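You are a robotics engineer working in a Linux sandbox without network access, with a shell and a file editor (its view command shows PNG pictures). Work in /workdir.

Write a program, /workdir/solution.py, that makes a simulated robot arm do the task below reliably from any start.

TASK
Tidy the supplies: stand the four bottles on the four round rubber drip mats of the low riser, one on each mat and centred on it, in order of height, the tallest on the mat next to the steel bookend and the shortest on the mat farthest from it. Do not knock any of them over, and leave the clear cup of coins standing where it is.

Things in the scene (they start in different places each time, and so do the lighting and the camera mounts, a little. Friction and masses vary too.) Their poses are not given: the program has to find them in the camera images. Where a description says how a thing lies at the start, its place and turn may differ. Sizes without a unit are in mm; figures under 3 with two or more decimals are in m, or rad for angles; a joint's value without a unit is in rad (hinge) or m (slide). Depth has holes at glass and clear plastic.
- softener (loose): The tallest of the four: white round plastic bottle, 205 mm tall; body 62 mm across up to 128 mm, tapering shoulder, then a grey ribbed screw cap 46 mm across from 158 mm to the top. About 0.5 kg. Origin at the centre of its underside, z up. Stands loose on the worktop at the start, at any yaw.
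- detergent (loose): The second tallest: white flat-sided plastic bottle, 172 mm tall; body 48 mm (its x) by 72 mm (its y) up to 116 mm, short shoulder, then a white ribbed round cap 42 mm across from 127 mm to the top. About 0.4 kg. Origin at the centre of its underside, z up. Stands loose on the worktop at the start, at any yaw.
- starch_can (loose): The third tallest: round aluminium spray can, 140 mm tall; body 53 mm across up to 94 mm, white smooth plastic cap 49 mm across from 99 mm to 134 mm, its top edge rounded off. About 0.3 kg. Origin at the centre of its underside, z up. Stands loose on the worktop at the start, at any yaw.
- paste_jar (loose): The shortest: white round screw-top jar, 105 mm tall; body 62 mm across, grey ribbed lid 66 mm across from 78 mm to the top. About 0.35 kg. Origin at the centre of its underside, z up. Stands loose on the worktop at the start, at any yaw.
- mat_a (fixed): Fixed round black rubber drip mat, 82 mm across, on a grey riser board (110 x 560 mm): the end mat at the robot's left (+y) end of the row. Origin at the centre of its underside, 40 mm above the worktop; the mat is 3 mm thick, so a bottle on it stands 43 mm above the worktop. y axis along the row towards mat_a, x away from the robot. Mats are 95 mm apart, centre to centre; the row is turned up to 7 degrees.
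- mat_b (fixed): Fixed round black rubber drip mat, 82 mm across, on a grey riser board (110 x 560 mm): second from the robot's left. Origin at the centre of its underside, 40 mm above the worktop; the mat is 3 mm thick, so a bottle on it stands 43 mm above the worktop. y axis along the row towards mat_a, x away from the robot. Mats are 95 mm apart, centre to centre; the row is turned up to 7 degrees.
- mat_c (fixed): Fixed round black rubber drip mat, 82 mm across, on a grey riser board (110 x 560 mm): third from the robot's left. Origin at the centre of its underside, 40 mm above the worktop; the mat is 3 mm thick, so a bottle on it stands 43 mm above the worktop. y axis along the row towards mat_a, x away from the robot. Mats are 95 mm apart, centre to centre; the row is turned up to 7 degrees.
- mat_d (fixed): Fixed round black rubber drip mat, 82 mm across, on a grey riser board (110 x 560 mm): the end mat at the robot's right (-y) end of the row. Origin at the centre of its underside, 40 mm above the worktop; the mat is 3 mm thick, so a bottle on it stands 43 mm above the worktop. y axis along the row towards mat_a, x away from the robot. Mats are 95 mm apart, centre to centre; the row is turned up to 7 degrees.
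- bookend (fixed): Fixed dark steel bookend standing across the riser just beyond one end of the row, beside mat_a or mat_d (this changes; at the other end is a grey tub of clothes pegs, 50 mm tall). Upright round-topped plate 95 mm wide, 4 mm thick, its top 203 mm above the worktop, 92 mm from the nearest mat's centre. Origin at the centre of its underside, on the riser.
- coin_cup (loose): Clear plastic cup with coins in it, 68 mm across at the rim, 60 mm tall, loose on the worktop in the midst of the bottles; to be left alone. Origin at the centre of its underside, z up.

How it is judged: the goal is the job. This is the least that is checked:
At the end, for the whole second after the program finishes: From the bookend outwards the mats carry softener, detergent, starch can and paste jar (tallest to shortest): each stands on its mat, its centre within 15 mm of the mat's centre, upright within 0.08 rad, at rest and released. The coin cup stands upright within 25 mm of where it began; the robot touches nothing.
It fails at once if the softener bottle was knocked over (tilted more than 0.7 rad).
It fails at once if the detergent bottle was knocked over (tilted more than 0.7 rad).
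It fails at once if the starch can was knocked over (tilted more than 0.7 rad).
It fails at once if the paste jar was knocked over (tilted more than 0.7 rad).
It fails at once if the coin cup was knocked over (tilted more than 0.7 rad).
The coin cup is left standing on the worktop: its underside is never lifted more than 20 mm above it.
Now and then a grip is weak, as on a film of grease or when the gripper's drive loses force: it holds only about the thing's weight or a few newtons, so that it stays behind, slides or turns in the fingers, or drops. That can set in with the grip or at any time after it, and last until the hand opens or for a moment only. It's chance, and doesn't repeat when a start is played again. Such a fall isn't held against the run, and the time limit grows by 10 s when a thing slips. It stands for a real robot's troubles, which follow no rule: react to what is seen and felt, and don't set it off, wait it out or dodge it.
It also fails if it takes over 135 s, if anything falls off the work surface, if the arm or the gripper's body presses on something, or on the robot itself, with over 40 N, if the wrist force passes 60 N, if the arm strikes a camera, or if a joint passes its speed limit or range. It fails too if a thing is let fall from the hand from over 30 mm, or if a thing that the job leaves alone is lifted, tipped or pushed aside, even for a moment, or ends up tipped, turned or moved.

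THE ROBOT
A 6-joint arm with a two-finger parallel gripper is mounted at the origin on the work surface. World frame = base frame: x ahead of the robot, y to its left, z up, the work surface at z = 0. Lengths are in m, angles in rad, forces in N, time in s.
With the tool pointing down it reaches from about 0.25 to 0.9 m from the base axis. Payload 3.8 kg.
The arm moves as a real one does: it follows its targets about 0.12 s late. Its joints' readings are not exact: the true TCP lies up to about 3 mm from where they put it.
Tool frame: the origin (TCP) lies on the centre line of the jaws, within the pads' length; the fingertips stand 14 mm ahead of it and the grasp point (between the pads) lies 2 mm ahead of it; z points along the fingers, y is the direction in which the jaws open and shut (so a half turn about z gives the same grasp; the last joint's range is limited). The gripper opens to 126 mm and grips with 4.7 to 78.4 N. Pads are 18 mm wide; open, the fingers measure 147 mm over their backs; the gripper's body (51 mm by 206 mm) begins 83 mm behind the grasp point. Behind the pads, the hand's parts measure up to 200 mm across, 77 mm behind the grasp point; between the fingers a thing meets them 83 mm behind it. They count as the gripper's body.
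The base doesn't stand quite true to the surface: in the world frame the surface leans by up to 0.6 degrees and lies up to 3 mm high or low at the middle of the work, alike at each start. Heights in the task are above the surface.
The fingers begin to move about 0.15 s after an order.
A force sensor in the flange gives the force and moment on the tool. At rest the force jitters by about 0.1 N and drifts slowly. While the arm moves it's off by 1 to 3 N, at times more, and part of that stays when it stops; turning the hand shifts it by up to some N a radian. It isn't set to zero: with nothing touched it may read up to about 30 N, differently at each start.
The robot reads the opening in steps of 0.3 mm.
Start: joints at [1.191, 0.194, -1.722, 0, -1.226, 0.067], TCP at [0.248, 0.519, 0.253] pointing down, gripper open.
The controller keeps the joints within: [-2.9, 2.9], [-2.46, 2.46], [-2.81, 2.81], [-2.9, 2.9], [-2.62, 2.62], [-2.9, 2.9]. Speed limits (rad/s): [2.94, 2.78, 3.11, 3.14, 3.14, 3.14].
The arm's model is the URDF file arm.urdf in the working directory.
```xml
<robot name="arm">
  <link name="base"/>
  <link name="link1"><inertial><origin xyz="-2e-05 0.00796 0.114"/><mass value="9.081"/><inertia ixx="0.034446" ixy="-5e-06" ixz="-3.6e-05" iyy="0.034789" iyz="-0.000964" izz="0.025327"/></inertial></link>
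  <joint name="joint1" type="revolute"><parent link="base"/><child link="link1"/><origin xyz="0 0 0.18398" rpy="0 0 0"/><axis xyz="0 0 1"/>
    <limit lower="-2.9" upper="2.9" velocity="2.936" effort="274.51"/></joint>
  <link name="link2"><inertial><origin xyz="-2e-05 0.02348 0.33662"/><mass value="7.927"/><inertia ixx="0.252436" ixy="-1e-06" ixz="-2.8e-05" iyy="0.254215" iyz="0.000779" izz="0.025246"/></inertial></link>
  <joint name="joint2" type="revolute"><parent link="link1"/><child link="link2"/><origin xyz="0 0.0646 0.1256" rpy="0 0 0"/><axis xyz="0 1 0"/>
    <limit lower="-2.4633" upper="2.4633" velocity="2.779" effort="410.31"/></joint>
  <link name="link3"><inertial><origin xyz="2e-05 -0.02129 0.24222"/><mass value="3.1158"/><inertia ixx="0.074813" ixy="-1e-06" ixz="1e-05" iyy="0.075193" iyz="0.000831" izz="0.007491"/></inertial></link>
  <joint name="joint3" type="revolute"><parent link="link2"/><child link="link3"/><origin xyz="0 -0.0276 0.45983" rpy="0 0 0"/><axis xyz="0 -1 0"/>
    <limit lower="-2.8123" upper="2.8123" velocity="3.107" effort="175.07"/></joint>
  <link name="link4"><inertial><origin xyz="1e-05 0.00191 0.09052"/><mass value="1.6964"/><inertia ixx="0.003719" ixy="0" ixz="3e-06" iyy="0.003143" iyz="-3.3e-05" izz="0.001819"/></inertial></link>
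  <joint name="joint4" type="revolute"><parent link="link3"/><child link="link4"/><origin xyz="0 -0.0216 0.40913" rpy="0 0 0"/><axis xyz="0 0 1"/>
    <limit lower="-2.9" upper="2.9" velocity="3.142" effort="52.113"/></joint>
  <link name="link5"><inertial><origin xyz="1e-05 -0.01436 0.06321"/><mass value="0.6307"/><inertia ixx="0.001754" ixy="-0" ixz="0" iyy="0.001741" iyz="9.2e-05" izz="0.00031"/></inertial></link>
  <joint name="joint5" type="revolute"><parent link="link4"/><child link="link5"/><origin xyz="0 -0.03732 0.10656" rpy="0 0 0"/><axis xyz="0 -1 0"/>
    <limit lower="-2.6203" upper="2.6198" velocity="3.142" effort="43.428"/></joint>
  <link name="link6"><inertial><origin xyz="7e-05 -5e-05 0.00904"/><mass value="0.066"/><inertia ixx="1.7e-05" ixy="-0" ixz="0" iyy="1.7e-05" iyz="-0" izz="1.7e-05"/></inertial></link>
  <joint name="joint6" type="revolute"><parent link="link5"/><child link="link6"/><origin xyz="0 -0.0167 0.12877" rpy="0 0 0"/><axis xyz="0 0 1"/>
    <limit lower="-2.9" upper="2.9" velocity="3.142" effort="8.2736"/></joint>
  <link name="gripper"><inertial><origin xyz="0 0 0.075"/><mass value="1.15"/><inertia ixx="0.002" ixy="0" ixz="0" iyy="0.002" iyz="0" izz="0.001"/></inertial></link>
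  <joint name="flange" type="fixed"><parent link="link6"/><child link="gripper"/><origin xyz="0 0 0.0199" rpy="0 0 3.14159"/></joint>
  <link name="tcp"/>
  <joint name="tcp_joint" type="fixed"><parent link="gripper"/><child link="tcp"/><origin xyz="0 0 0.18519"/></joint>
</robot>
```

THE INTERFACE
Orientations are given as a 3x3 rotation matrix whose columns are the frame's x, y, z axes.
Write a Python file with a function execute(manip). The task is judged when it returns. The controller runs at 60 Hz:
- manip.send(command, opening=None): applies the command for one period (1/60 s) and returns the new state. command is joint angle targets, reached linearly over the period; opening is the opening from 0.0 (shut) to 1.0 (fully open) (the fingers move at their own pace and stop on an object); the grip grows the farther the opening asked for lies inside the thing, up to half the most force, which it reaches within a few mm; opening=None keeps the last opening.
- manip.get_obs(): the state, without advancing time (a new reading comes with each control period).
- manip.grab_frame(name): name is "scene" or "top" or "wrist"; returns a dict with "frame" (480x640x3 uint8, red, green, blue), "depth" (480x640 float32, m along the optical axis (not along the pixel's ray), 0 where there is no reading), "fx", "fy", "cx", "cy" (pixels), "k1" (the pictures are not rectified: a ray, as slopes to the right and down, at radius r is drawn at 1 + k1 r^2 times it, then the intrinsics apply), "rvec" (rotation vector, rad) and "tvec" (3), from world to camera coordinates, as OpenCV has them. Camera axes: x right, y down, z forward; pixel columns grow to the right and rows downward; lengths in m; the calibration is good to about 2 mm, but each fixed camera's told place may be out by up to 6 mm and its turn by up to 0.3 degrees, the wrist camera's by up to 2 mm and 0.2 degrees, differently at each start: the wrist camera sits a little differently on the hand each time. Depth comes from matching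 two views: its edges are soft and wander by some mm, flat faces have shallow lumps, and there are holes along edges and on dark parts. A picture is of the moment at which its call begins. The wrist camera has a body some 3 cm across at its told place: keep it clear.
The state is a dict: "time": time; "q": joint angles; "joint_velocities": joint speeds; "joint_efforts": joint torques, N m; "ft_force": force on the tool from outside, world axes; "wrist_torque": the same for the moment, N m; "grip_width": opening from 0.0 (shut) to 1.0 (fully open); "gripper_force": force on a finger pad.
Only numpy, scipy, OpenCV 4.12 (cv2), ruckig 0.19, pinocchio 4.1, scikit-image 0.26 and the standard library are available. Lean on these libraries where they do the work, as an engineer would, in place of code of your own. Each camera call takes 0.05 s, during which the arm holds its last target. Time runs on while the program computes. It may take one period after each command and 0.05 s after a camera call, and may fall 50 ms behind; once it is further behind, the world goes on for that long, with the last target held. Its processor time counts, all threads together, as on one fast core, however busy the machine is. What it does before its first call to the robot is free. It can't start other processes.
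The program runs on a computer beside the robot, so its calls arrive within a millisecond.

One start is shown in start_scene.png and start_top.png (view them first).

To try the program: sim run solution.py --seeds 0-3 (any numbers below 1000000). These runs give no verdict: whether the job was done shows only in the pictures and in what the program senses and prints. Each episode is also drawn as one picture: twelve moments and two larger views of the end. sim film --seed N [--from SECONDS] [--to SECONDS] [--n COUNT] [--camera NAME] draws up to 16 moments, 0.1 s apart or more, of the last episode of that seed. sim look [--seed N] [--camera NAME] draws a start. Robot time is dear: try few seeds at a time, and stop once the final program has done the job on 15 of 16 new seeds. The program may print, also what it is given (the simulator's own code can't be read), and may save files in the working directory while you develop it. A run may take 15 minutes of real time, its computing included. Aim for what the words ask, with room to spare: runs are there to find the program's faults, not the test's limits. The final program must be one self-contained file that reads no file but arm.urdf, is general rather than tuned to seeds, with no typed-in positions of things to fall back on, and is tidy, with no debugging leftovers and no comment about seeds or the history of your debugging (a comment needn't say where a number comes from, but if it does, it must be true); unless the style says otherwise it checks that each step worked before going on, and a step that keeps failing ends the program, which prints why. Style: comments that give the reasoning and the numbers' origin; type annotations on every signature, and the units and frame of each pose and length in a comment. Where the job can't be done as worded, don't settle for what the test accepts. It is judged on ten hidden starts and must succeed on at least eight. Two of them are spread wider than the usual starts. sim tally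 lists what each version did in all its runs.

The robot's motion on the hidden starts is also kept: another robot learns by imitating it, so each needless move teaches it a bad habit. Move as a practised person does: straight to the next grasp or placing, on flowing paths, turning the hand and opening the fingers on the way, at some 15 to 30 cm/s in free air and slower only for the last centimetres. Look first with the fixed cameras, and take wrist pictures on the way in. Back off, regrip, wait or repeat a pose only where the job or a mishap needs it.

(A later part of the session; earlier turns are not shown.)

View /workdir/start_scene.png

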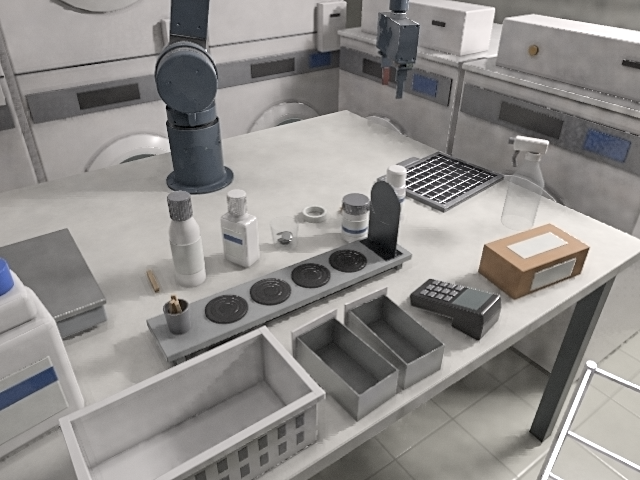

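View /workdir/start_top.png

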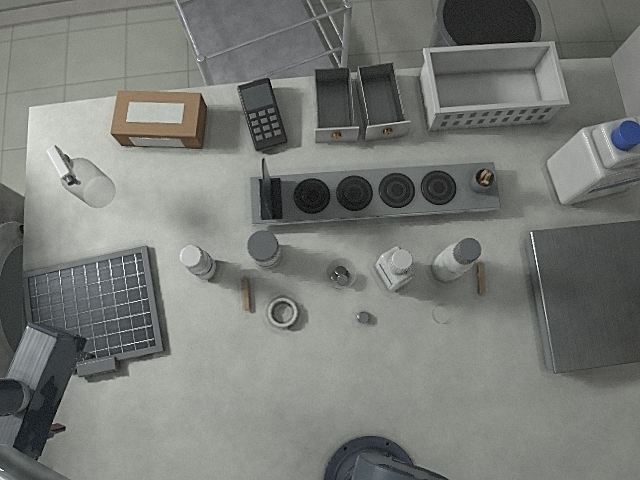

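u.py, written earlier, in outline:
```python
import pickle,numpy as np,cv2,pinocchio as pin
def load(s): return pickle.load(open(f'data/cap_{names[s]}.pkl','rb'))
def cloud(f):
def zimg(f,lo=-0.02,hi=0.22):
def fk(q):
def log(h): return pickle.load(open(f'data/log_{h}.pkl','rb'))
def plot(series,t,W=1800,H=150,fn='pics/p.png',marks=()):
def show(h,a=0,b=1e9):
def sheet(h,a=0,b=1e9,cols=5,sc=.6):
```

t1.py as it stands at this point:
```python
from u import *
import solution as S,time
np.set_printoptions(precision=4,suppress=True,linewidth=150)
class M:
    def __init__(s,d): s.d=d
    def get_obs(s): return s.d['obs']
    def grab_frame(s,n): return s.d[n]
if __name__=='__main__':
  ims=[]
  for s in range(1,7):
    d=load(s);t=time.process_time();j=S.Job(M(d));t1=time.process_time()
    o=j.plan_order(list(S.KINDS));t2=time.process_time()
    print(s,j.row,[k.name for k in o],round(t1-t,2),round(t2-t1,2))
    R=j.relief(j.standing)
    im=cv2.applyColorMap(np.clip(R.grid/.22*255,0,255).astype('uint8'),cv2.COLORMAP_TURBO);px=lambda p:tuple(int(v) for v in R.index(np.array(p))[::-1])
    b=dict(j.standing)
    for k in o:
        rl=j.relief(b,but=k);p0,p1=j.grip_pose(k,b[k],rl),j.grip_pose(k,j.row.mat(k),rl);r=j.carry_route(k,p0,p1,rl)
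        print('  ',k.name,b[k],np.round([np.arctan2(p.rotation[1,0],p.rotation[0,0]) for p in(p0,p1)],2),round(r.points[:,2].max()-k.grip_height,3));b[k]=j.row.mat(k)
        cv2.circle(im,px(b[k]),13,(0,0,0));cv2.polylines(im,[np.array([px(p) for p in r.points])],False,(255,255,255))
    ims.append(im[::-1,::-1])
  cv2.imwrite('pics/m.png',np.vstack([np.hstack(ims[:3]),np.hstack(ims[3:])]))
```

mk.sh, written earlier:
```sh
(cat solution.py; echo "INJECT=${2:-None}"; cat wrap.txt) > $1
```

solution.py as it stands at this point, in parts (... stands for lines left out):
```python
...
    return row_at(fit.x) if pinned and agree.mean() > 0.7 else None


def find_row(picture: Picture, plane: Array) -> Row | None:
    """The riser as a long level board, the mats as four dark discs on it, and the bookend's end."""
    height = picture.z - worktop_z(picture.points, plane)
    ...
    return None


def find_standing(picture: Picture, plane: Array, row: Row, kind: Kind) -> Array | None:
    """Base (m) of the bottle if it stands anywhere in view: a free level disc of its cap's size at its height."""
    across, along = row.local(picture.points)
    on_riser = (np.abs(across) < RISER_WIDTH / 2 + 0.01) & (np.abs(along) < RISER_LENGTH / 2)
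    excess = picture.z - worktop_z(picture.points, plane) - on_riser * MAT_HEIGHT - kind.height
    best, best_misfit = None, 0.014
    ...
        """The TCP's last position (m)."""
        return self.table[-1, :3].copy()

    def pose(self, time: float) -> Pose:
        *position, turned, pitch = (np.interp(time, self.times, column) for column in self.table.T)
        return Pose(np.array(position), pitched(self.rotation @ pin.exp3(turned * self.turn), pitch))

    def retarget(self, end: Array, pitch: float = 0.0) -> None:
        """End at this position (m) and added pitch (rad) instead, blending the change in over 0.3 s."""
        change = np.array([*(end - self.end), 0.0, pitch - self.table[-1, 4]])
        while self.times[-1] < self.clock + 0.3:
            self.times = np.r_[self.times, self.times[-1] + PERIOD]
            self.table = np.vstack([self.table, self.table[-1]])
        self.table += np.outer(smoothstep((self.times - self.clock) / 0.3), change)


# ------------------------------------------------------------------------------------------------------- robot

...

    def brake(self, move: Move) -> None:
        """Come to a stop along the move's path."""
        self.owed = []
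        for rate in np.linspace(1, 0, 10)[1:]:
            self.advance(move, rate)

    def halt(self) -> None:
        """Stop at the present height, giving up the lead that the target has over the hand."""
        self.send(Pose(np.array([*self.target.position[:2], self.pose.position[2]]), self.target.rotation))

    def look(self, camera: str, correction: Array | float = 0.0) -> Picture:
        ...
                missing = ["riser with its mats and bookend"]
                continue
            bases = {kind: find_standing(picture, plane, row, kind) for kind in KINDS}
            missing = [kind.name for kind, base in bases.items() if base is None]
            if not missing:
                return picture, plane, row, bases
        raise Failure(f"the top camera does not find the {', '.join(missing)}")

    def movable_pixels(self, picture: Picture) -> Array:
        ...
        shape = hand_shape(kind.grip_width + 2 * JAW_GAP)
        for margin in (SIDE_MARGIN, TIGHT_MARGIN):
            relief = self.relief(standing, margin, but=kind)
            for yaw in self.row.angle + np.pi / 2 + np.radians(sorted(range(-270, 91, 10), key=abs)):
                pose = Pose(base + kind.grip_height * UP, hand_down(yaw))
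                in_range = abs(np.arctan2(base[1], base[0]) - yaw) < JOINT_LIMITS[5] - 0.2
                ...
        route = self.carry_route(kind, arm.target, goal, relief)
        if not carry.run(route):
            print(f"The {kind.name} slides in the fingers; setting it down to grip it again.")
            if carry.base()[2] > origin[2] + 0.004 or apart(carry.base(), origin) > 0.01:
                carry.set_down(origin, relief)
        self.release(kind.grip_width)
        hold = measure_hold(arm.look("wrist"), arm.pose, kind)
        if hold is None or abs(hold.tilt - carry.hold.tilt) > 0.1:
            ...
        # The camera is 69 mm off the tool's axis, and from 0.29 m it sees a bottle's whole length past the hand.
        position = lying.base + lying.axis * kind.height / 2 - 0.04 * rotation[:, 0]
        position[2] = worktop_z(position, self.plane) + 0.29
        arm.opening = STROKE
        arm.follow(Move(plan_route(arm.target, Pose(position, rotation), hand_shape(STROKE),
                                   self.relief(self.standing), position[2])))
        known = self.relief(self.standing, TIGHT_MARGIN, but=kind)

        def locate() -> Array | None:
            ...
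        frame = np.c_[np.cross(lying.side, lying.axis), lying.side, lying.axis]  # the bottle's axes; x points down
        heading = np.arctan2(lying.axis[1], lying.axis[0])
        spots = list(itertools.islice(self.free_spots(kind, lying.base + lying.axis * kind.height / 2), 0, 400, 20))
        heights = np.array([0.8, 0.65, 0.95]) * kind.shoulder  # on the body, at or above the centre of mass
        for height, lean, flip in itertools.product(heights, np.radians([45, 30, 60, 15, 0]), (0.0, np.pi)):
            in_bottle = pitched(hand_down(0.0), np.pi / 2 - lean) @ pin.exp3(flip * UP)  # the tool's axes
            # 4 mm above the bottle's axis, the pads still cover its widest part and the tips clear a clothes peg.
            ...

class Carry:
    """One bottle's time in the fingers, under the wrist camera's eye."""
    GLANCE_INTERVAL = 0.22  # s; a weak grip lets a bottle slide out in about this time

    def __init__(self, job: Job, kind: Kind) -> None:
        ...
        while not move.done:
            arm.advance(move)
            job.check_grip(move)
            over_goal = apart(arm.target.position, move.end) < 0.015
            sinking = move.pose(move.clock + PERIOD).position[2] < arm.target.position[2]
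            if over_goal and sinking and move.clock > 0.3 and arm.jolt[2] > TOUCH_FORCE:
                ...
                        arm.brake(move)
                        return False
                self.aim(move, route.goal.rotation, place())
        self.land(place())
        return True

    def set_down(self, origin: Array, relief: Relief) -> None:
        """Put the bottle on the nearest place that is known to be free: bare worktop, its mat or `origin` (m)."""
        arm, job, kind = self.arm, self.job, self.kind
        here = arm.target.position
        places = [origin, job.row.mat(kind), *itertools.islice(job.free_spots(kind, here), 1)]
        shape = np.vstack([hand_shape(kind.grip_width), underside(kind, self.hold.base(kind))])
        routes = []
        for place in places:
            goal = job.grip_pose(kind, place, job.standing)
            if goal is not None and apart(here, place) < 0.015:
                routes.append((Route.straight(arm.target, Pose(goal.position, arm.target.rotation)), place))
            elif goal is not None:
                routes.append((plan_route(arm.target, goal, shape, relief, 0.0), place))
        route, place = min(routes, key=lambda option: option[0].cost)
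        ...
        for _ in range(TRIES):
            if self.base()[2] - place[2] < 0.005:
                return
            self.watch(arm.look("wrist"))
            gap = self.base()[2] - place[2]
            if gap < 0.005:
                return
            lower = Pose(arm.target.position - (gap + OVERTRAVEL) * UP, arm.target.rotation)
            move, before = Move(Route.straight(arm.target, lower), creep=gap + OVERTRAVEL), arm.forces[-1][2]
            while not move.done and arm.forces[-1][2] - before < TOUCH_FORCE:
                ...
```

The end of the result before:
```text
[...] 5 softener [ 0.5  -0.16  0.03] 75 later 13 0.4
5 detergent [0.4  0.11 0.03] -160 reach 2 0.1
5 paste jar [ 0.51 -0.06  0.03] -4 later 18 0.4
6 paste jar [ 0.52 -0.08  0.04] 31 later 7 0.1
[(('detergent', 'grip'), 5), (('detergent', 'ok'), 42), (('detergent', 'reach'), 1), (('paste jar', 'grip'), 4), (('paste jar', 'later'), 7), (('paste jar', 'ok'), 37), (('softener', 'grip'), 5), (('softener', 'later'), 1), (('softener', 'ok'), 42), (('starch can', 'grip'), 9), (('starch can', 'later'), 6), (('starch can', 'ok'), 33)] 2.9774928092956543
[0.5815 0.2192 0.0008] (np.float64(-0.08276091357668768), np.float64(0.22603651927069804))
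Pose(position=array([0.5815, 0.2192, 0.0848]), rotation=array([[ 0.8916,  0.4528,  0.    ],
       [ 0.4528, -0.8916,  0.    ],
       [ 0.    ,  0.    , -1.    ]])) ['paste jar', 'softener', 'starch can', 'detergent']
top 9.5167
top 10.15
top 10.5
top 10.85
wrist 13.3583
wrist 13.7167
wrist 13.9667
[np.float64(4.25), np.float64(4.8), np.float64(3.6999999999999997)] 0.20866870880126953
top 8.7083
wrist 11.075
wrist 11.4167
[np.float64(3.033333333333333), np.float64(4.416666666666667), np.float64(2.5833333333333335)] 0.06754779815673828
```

```bash
cd /workdir; cat > ed6.py <<'E'
s=open('solution.py').read()
def rep(a,b):
    global s
    assert s.count(a)==1,a
    s=s.replace(a,b)
rep('''        for height, lean, flip in itertools.product(heights, np.radians([45, 30, 60, 15, 0]), (0.0, np.pi)):''','''        leans = np.radians([45, 30, 15, 0])  # with more, the gripper's body would meet the cap
        for height, lean, flip in itertools.product(heights, leans, (0.0, np.pi)):''')
rep('''        arm.opening = STROKE
        arm.follow(Move(plan_route(arm.target, Pose(position, rotation), hand_shape(STROKE),
                                   self.relief(self.standing), position[2])))
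''','''        move = Move(plan_route(arm.target, Pose(position, rotation), hand_shape(STROKE), self.relief(self.standing),
                               position[2]))
        arm.follow(move, lambda: arm.target.position[2] > position[2] - 0.01)
        arm.opening = STROKE  # takes the fingers out of the view
        arm.follow(move)
''')
open('solution.py','w').write(s)
E
python3 ed6.py; sh mk.sh droptest.py "(1,1.0,0.3,6)"; sim run droptest.py --seeds 5-8
```

```text
seed 5: ran (35.66 s, 0.91 s of it while the program computed)
  peaks (forces smoothed over 0.04 s; joint_speed as a share of its limit): {'wrist_N': 23.15, 'joint_speed': 0.36}
  printed:
    Trouble with the starch can at 5.2 s: it slipped out of the fingers.
    Done. Measured from the mats' centres: softener 0 mm, detergent 1 mm, starch can 1 mm, paste jar 3 mm.
    log 357b30 gaps [(6.62, 0.12), (6.92, 0.33)]
seed 6: ran (51.45 s, 1.65 s of it while the program computed)
  peaks (forces smoothed over 0.04 s; joint_speed as a share of its limit): {'wrist_N': 22.02, 'joint_speed': 0.62}
  printed:
    Trouble with the detergent at 5.0 s: it slipped out of the fingers.
    Done. Measured from the mats' centres: softener 2 mm, detergent 1 mm, starch can 1 mm, paste jar 2 mm.
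    log 94a5c0 gaps [(9.62, 0.21), (12.28, 0.14), (12.6, 0.93), (26.15, 0.12)]
seed 7: ran (50.6 s, 1.28 s of it while the program computed)
  peaks (forces smoothed over 0.04 s; joint_speed as a share of its limit): {'wrist_N': 23.0, 'joint_speed': 0.48}
  printed:
    Trouble with the softener at 5.2 s: it slipped out of the fingers.
    Stopped: the starch can has fallen where the hand cannot stand it up.
    log 09a3b7 gaps [(9.21, 0.38), (12.48, 0.18), (29.7, 0.14), (30.02, 0.17)]
seed 8: ran (38.83 s, 1.21 s of it while the program computed)
  peaks (forces smoothed over 0.04 s; joint_speed as a share of its limit): {'wrist_N': 22.58, 'joint_speed': 0.32}
  printed:
    Trouble with the starch can at 5.2 s: it slipped out of the fingers.
    The softener slides in the fingers; setting it down to grip it again.
    Trouble with the softener at 16.0 s: it slipped out of the fingers.
    Stopped: the starch can has fallen where the hand cannot stand it up.
    log e3a5ec gaps [(12.27, 0.12), (12.57, 0.25)]
seed 5 drawn, picture: /workdir/pics/film_29_5.png
seed 6 drawn, picture: /workdir/pics/film_29_6.png
seed 7 drawn, picture: /workdir/pics/film_29_7.png
seed 8 drawn, picture: /workdir/pics/film_29_8.png
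4 run
```

View /workdir/pics/film_29_7.png

View /workdir/pics/film_29_8.png

```bash
cd /workdir; python3 -c "
from u import *
show('e3a5ec',13,19)
import solution as S
for n,o,f in log('e3a5ec')[1]:
    if 13<o['time']<17:
      k=S.KINDS[0];T=fk(o['q']);H=S.measure_hold(S.Picture(f),S.Pose(T[:3,3],T[:3,:3]),k)
      print(o['time'],T[:3,3].round(3),o['gripper_force'],'None' if H is None else '%.0f,%.0f,%.2f'%(H.top[0]*1e3,H.top[2]*1e3,H.tilt))
"
```

View /workdir/pics/p.png

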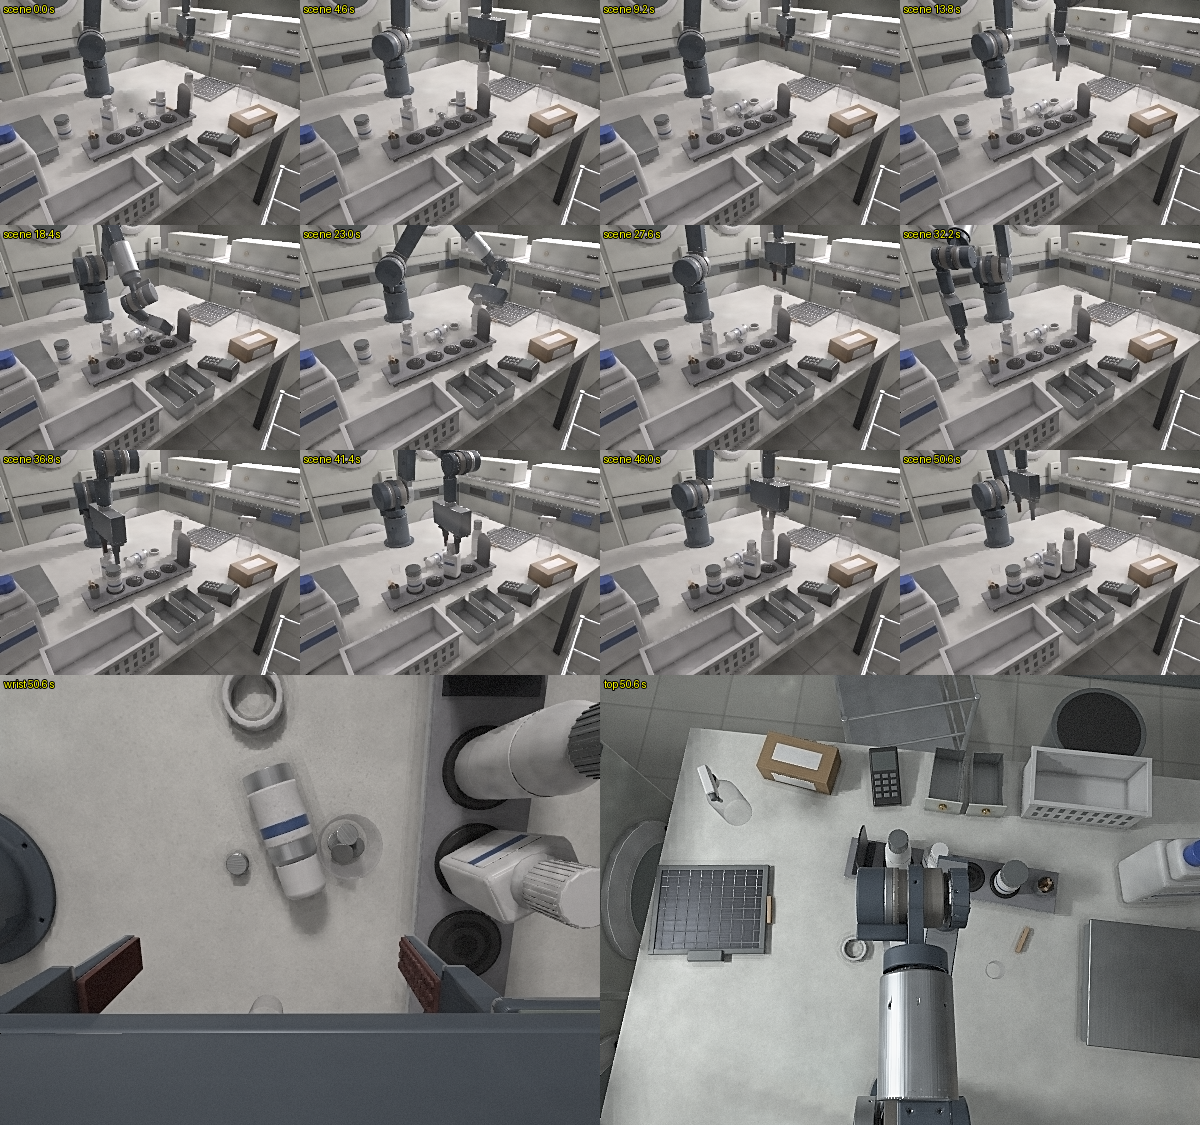

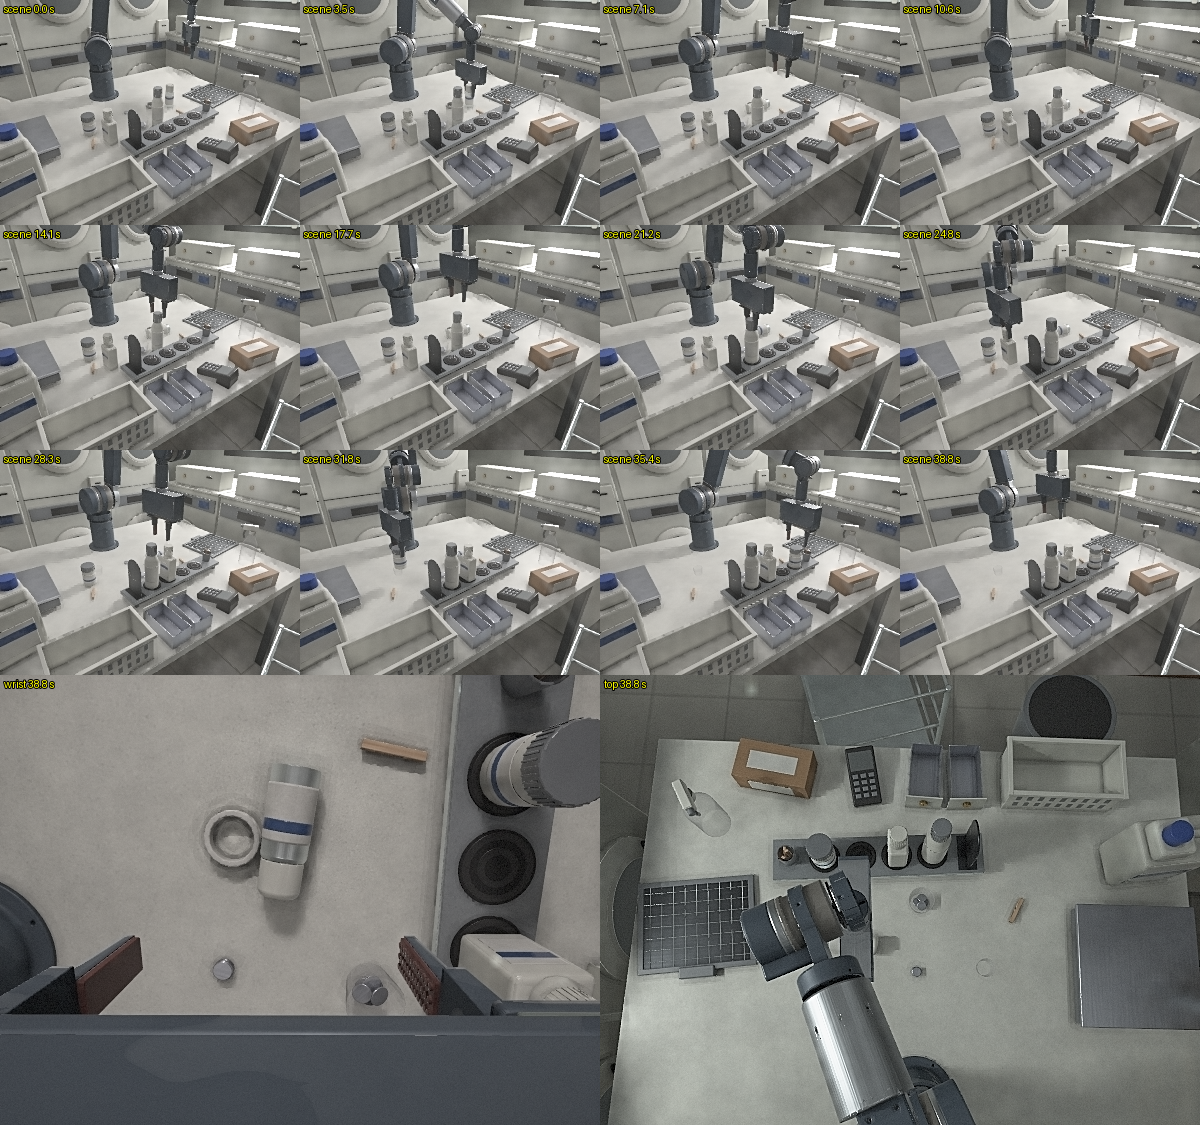

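```text
13.675 [0.464 0.108 0.273] 0.0 None
14.7083 [0.501 0.088 0.179] 34.39017355442047 -0,-29,-0.00
15.175 [0.497 0.087 0.184] 31.425544023513794 -0,-24,-0.01
15.4417 [0.501 0.088 0.21 ] 31.42299771308899 -0,2,-0.01
15.675 [0.499 0.089 0.213] 31.41664476133883 -1,5,-0.00
```

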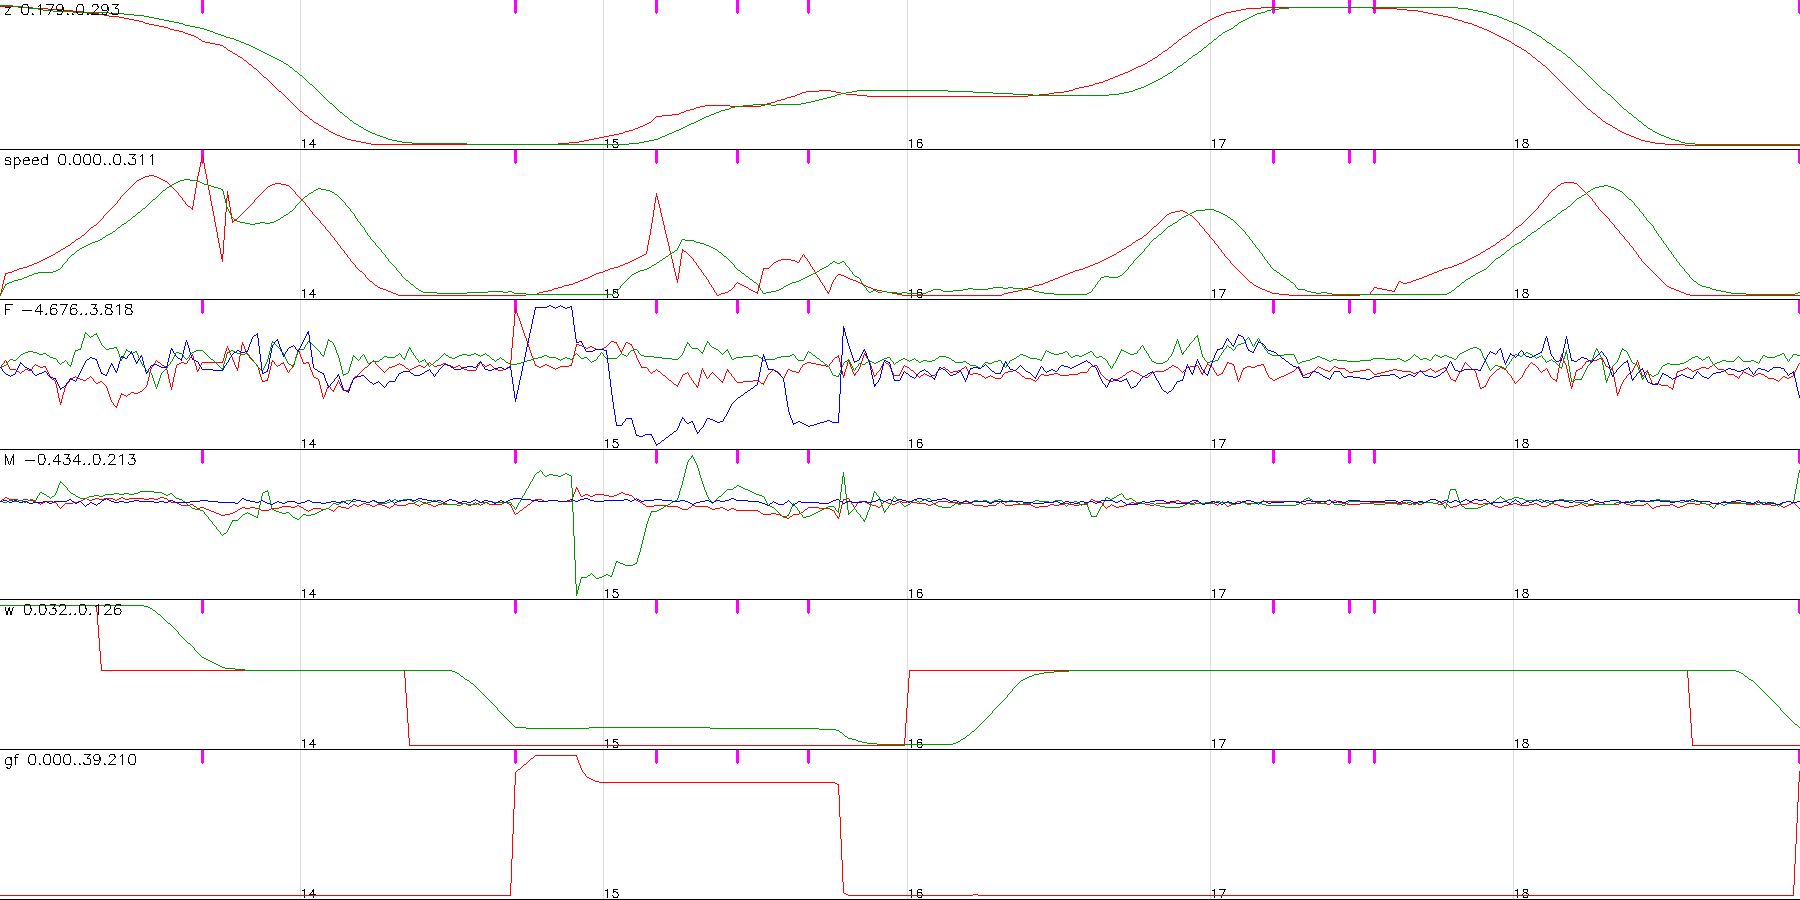

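```bash
cd /workdir; cat > ed7.py <<'E'
s=open('solution.py').read()
def rep(a,b):
    global s
    assert s.count(a)==1,a
    s=s.replace(a,b)
a=s.index('def find_row');b=s.index('def find_standing')
s=s[:a]+'''def find_board(picture: Picture, plane: Array) -> Row:
    """The riser, roughly: where a plan view best fits a long board at its height with lower ground around it."""
    cell = 0.005  # m
    x, y = np.mgrid[0.2:1.0:cell, -0.7:0.7:cell]
    plan = np.stack([x, y, x * plane[0] + y * plane[1] + plane[2] + MAT_HEIGHT], -1)
    rise = picture.sample(picture.z, plan) - plan[..., 2]
    votes = (np.abs(rise + 0.002) < 0.008).astype(np.float32) - (rise < -0.02)  # none where something hides it
    offsets = np.stack(np.mgrid[-32:33, -64:65], -1) * cell
    best = (-np.inf, None)
    for angle in np.radians(np.arange(-16, 16.1, 2)):
        across, along = Row(np.zeros(3), angle).local(offsets)
        outside = np.maximum(np.abs(across) - RISER_WIDTH / 2, np.abs(along) - RISER_LENGTH / 2)
        score = cv2.filter2D(votes, -1, np.select([outside < 0, outside < 0.02], [1.0, -1.0]).astype(np.float32))
        if score.max() > best[0]:
            best = score.max(), Row(plan.reshape(-1, 3)[score.argmax()], angle)
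    return best[1]


def find_row(picture: Picture, plane: Array) -> Row | None:
    """The mats as four dark discs on the riser, and the end at which the bookend stands."""
    rough = find_board(picture, plane)
    # The bookend or a bottle may hide an end of the board, so slide the pattern of mats over it.
    shifts = lattice((-0.012, 0.012), (-0.048, 0.048), (0.0, 0.0), pitch=0.003)
    rims = (np.vstack([circle(np.array([0.0, y, 0.0]), MAT_RADIUS + d) for y in MAT_OFFSETS]) for d in (-0.004, 0.004))
    inner, outer = (picture.sample(picture.grey, rough.point(*(shifts[:, None] + rim).transpose(2, 0, 1)[:2]))
                    for rim in rims)
    rough.centre = rough.point(*shifts[np.nansum(np.clip(outer - inner, -20, 20), -1).argmax(), :2])
    row = fit_mats(picture, rough, 0.006, turn=True)
    if row is None:
        return None
    # At the other end, the tub and its pegs stay below 0.13 m.
    height = picture.z - worktop_z(picture.points, plane)
    across, along = row.local(picture.points[(height > 0.13) & (height < BOOKEND_HEIGHT + 0.01)])
    right, left = (np.sum((np.abs(across) < BOOKEND_WIDTH / 2) & (np.abs(along - side * BOOKEND_OFFSET) < 0.02))
                   for side in (-1, 1))
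    row.bookend_side = 1 if left > right else -1
    return row if max(left, right) > 10 + 3 * min(left, right) else None


'''+s[b:]
rep('RISER_WIDTH / 2 + 0.01)','RISER_WIDTH / 2)')
rep('range(-270, 91, 10)','range(-170, 91, 10)')
rep('np.array([0.8, 0.65, 0.95]) * kind.shoulder  # on the body, at or above the centre of mass','np.array([0.8, 0.6, 0.95, 0.35]) * kind.shoulder  # on the body, the middle of the bottle first')
rep('''            missing = [kind.name for kind, base in bases.items() if base is None]
''','''            if any(base is None for base in bases.values()):  # the arm may be in the top camera's way
                scene = self.arm.look("scene")
                bases |= {kind: find_standing(scene, fit_worktop(scene), row, kind)
                          for kind, base in bases.items() if base is None}
            missing = [kind.name for kind, base in bases.items() if base is None]
''')
rep('the top camera does not find the','the fixed cameras do not find the')
rep('''    def pose(self, time: float)''','''    @property
    def coming_down(self) -> bool:
        """Whether only the last descent is left."""
        rest = self.table[min(np.searchsorted(self.times, self.clock), len(self.times) - 1):]
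        return apart(rest[0], rest[-1]) < 0.015 and rest[:, 2].max() < rest[0, 2] + 0.001

    def pose(self, time: float)''')
rep('''        change = np.array([*(end - self.end), 0.0, pitch - self.table[-1, 4]])
''','''        change = np.array([*(end - self.end), 0.0, pitch - self.table[-1, 4]])
        # A descent is cut short but never turned into a rise, which would pull the fingers off a sliding bottle.
        ceiling = self.pose(self.clock).position[2] if self.coming_down else np.inf
''')
rep('''/ 0.3), change)
''','''/ 0.3), change)
        self.table[:, 2] = np.minimum(self.table[:, 2], ceiling)
''')
a=s.index('            over_goal = apart');b=s.index('        self.land(place())')
s=s[:a]+'''            if move.coming_down and move.clock > 0.3 and arm.jolt[2] > TOUCH_FORCE:
                break
            # The first picture comes as soon as a bottle that stays behind would show; none near the touch.
            under_way = abs(arm.pose.position[2] - start_z) > 0.002
            landing = move.coming_down and arm.target.position[2] - move.end[2] < 0.022
            if under_way and not landing and move.clock > last_glance + self.GLANCE_INTERVAL:
                self.watch(arm.glance(move))
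                last_glance = move.clock
                if move.coming_down and self.base()[2] < place()[2] + 0.002:  # it has slid down there by itself
                    break
                if spot is None and self.is_failing(origin) and apart(arm.target.position, move.end) > 0.06:
                    arm.brake(move)
                    return False
                self.aim(move, route.goal.rotation, place())
        arm.halt()
'''+s[b:]
rep('GLANCE_INTERVAL = 0.22  # s; a weak grip lets a bottle slide out in about this time','GLANCE_INTERVAL = 0.17  # s; a grip that holds a little less than the weight lets go in about this time')
rep('''            if carry.base()[2] > origin[2] + 0.004 or apart(carry.base(), origin) > 0.01:
                carry.set_down(origin, relief)
''','''            carry.set_down(origin, relief)
''')
rep('''        here = arm.target.position
''','''        self.watch(arm.look("wrist"))
        if np.linalg.norm(self.base() - origin) < 0.008 and self.base()[2] < origin[2] + 0.004:
            return  # it never left
        here = arm.target.position
''')
rep('''            if goal is not None and apart(here, place) < 0.015:
                routes.append((Route.straight(arm.target, Pose(goal.position, arm.target.rotation)), place))
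''','''            if goal is not None and apart(here, place) < 0.015:
                routes.append((Route.straight(arm.target, Pose(goal.position, arm.target.rotation)), place))
''')
rep('''        self.send(Pose(np.array([*self.target.position[:2], self.pose.position[2]]), self.target.rotation))''','''        self.owed = []
        self.send(Pose(np.array([*self.target.position[:2], self.pose.position[2]]), self.target.rotation))''')
open('solution.py','w').write(s)
E
python3 ed7.py; OMP_NUM_THREADS=1 python3 t1.py | grep Row; cat > t4.py <<'E'
from u import *
import solution as S
from t1 import M
for s in range(1,7):
    d=load(s);j=S.Job(M(d));p=S.Picture(d['scene']);pl=S.fit_worktop(p)
    print([None if (b:=S.find_standing(p,pl,j.row,k)) is None else ((b-j.standing[k])*1000).round().tolist() for k in S.KINDS])
E
python3 t4.py; sed -n '/^class Carry/,$p' solution.py
```

```text
1 Row(centre=array([0.6123, 0.1211, 0.0444]), angle=np.float64(0.1090224951293401), bookend_side=-1) ['detergent', 'starch can', 'softener', 'paste jar'] 1.2 0.43
[[15.0, -15.0, -3.0], [16.0, -16.0, -6.0], [15.0, -15.0, -2.0], [13.0, -13.0, -3.0]]
[[2.0, -3.0, -2.0], [5.0, 2.0, -5.0], [4.0, -5.0, -3.0], [1.0, -1.0, -5.0]]
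[[5.0, -5.0, -5.0], [9.0, -2.0, -7.0], [9.0, -1.0, -6.0], [7.0, -1.0, -5.0]]
[[10.0, -5.0, 7.0], [9.0, -6.0, 7.0], [11.0, -7.0, 7.0], [4.0, -4.0, 7.0]]
[[13.0, -9.0, 3.0], [11.0, -7.0, -0.0], [7.0, -8.0, -1.0], [10.0, -8.0, 2.0]]
[[13.0, -5.0, -2.0], [11.0, -5.0, 1.0], [13.0, -5.0, -2.0], [14.0, -2.0, -3.0]]
class Carry:
    """One bottle's time in the fingers, under the wrist camera's eye."""
    GLANCE_INTERVAL = 0.17  # s; a grip that holds a little less than the weight lets go in about this time

    def __init__(self, job: Job, kind: Kind) -> None:
        self.job, self.arm, self.kind = job, job.arm, kind
        hold = measure_hold(self.arm.look("wrist"), self.arm.pose, kind)
        if hold is None:
            raise Mishap("it is not seen between the fingers")
        self.tilt_bias = hold.tilt  # rad; it still stands upright, so this is the measurement's own error
        self.hold = Hold(hold.top, 0.0)
        self.slides = 0  # pictures running in which it had slid on

    def base(self) -> Array:
        """Where the bottle's base is now (m)."""
        pose = self.arm.pose
        return pose.position + pose.rotation @ self.hold.base(self.kind)

    def watch(self, picture: Picture) -> None:
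        """Update the hold and the row from a wrist picture."""
        hold = measure_hold(picture, self.arm.pose, self.kind)
        if hold is not None:
            self.slides = self.slides + 1 if hold.top[2] - self.hold.top[2] > 0.002 else 0
            tilt = hold.tilt - self.tilt_bias
            self.hold = Hold(hold.top, tilt if abs(tilt) > 0.025 else 0.0)  # less than that is noise
        self.job.row = fit_mats(picture, self.job.row, 0.009) or self.job.row

    def is_failing(self, origin: Array) -> bool:
        """Whether the bottle has stayed behind at `origin` (m), keeps sliding, or has little left to slide on."""
        stayed = self.slides > 0 and self.base()[2] < origin[2] + 0.004
        return stayed or self.slides > 1 or FINGERTIP - self.hold.top[2] < 0.018

    def aim(self, move: Move, rotation: Array, base: Array) -> None:
        """Make the move end with the bottle upright at `base` (m), however it now sits in the fingers."""
        held = pitched(rotation, -self.hold.tilt) @ self.hold.base(self.kind)
        move.retarget(base - held - OVERTRAVEL * UP, -self.hold.tilt)

    def run(self, route: Route, spot: Array | None = None) -> bool:
        """Follow the route until the bottle stands at `spot` (m), or on its mat if that is None.

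        Gives False, with the arm stopped, if the grip fails while the mat is still far off.
        """
        arm, job = self.arm, self.job
        origin, start_z = self.base(), arm.pose.position[2]

        def place() -> Array:
            return job.row.mat(self.kind) if spot is None else spot

        # The route ends where the hand as it holds the bottle now has to be; `aim` adds what changes later.
        route.points[-1] = place() - route.goal.rotation @ self.hold.base(self.kind) - OVERTRAVEL * UP
        move = Move(route, creep=OVERTRAVEL + 0.003)
        self.aim(move, route.goal.rotation, place())
        last_glance = -np.inf
        while not move.done:
            arm.advance(move)
            job.check_grip(move)
            if move.coming_down and move.clock > 0.3 and arm.jolt[2] > TOUCH_FORCE:
                break
            # The first picture comes as soon as a bottle that stays behind would show; none near the touch.
            under_way = abs(arm.pose.position[2] - start_z) > 0.002
            landing = move.coming_down and arm.target.position[2] - move.end[2] < 0.022
            if under_way and not landing and move.clock > last_glance + self.GLANCE_INTERVAL:
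                self.watch(arm.glance(move))
                last_glance = move.clock
                if move.coming_down and self.base()[2] < place()[2] + 0.002:  # it has slid down there by itself
                    break
                if spot is None and self.is_failing(origin) and apart(arm.target.position, move.end) > 0.06:
                    arm.brake(move)
                    return False
                self.aim(move, route.goal.rotation, place())
        arm.halt()
        self.land(place())
        return True

    def set_down(self, origin: Array, relief: Relief) -> None:
        """Put the bottle on the nearest place that is known to be free: bare worktop, its mat or `origin` (m)."""
        arm, job, kind = self.arm, self.job, self.kind
        self.watch(arm.look("wrist"))
        if np.linalg.norm(self.base() - origin) < 0.008 and self.base()[2] < origin[2] + 0.004:
            return  # it never left
        here = arm.target.position
        places = [origin, job.row.mat(kind), *itertools.islice(job.free_spots(kind, here), 1)]
        shape = np.vstack([hand_shape(kind.grip_width), underside(kind, self.hold.base(kind))])
        routes = []
        for place in places:
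            goal = job.grip_pose(kind, place, job.standing)
            if goal is not None and apart(here, place) < 0.015:
                routes.append((Route.straight(arm.target, Pose(goal.position, arm.target.rotation)), place))
            elif goal is not None:
                routes.append((plan_route(arm.target, goal, shape, relief, 0.0), place))
        route, place = min(routes, key=lambda option: option[0].cost)
        self.run(route, place)

    def land(self, place: Array) -> None:
        """Make sure that the bottle is down on `place` (m) before it is let go; a felt touch may be a false one."""
        arm = self.arm
        for _ in range(TRIES):
            if self.base()[2] - place[2] < 0.005:
                return
            self.watch(arm.look("wrist"))
            gap = self.base()[2] - place[2]
            if gap < 0.005:
                return
            lower = Pose(arm.target.position - (gap + OVERTRAVEL) * UP, arm.target.rotation)
            move, before = Move(Route.straight(arm.target, lower), creep=gap + OVERTRAVEL), arm.forces[-1][2]
            while not move.done and arm.forces[-1][2] - before < TOUCH_FORCE:
                arm.advance(move)
                self.job.check_grip(move)
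            arm.halt()
        raise Failure(f"something is under the {self.kind.name} where it was to be put down")


def execute(manip: Any) -> None:
    try:
        job = Job(manip)
        job.run()
    except (Failure, Mishap) as reason:
        print(f"Stopped: {reason}.")
        return
    offsets = (f"{kind.name} {apart(job.standing[kind], job.row.mat(kind)) * 1000:.0f} mm" for kind in KINDS)
    print(f"Done. Measured from the mats' centres: {', '.join(offsets)}.")
Traceback (most recent call last):
  File "/workdir/t1.py", line 18, in <module>
    rl=j.relief(b,but=k);p0,p1=j.grip_pose(k,b[k],rl),j.grip_pose(k,j.row.mat(k),rl);r=j.carry_route(k,p0,p1,rl)
                               ~~~~~~~~~~~^^^^^^^^^^^
  File "/workdir/solution.py", line 895, in grip_pose
    relief = self.relief(standing, margin, but=kind)
  File "/workdir/solution.py", line 854, in relief
    for kind, base in standing.items():
                      ^^^^^^^^^^^^^^
AttributeError: 'Relief' object has no attribute 'items'
```

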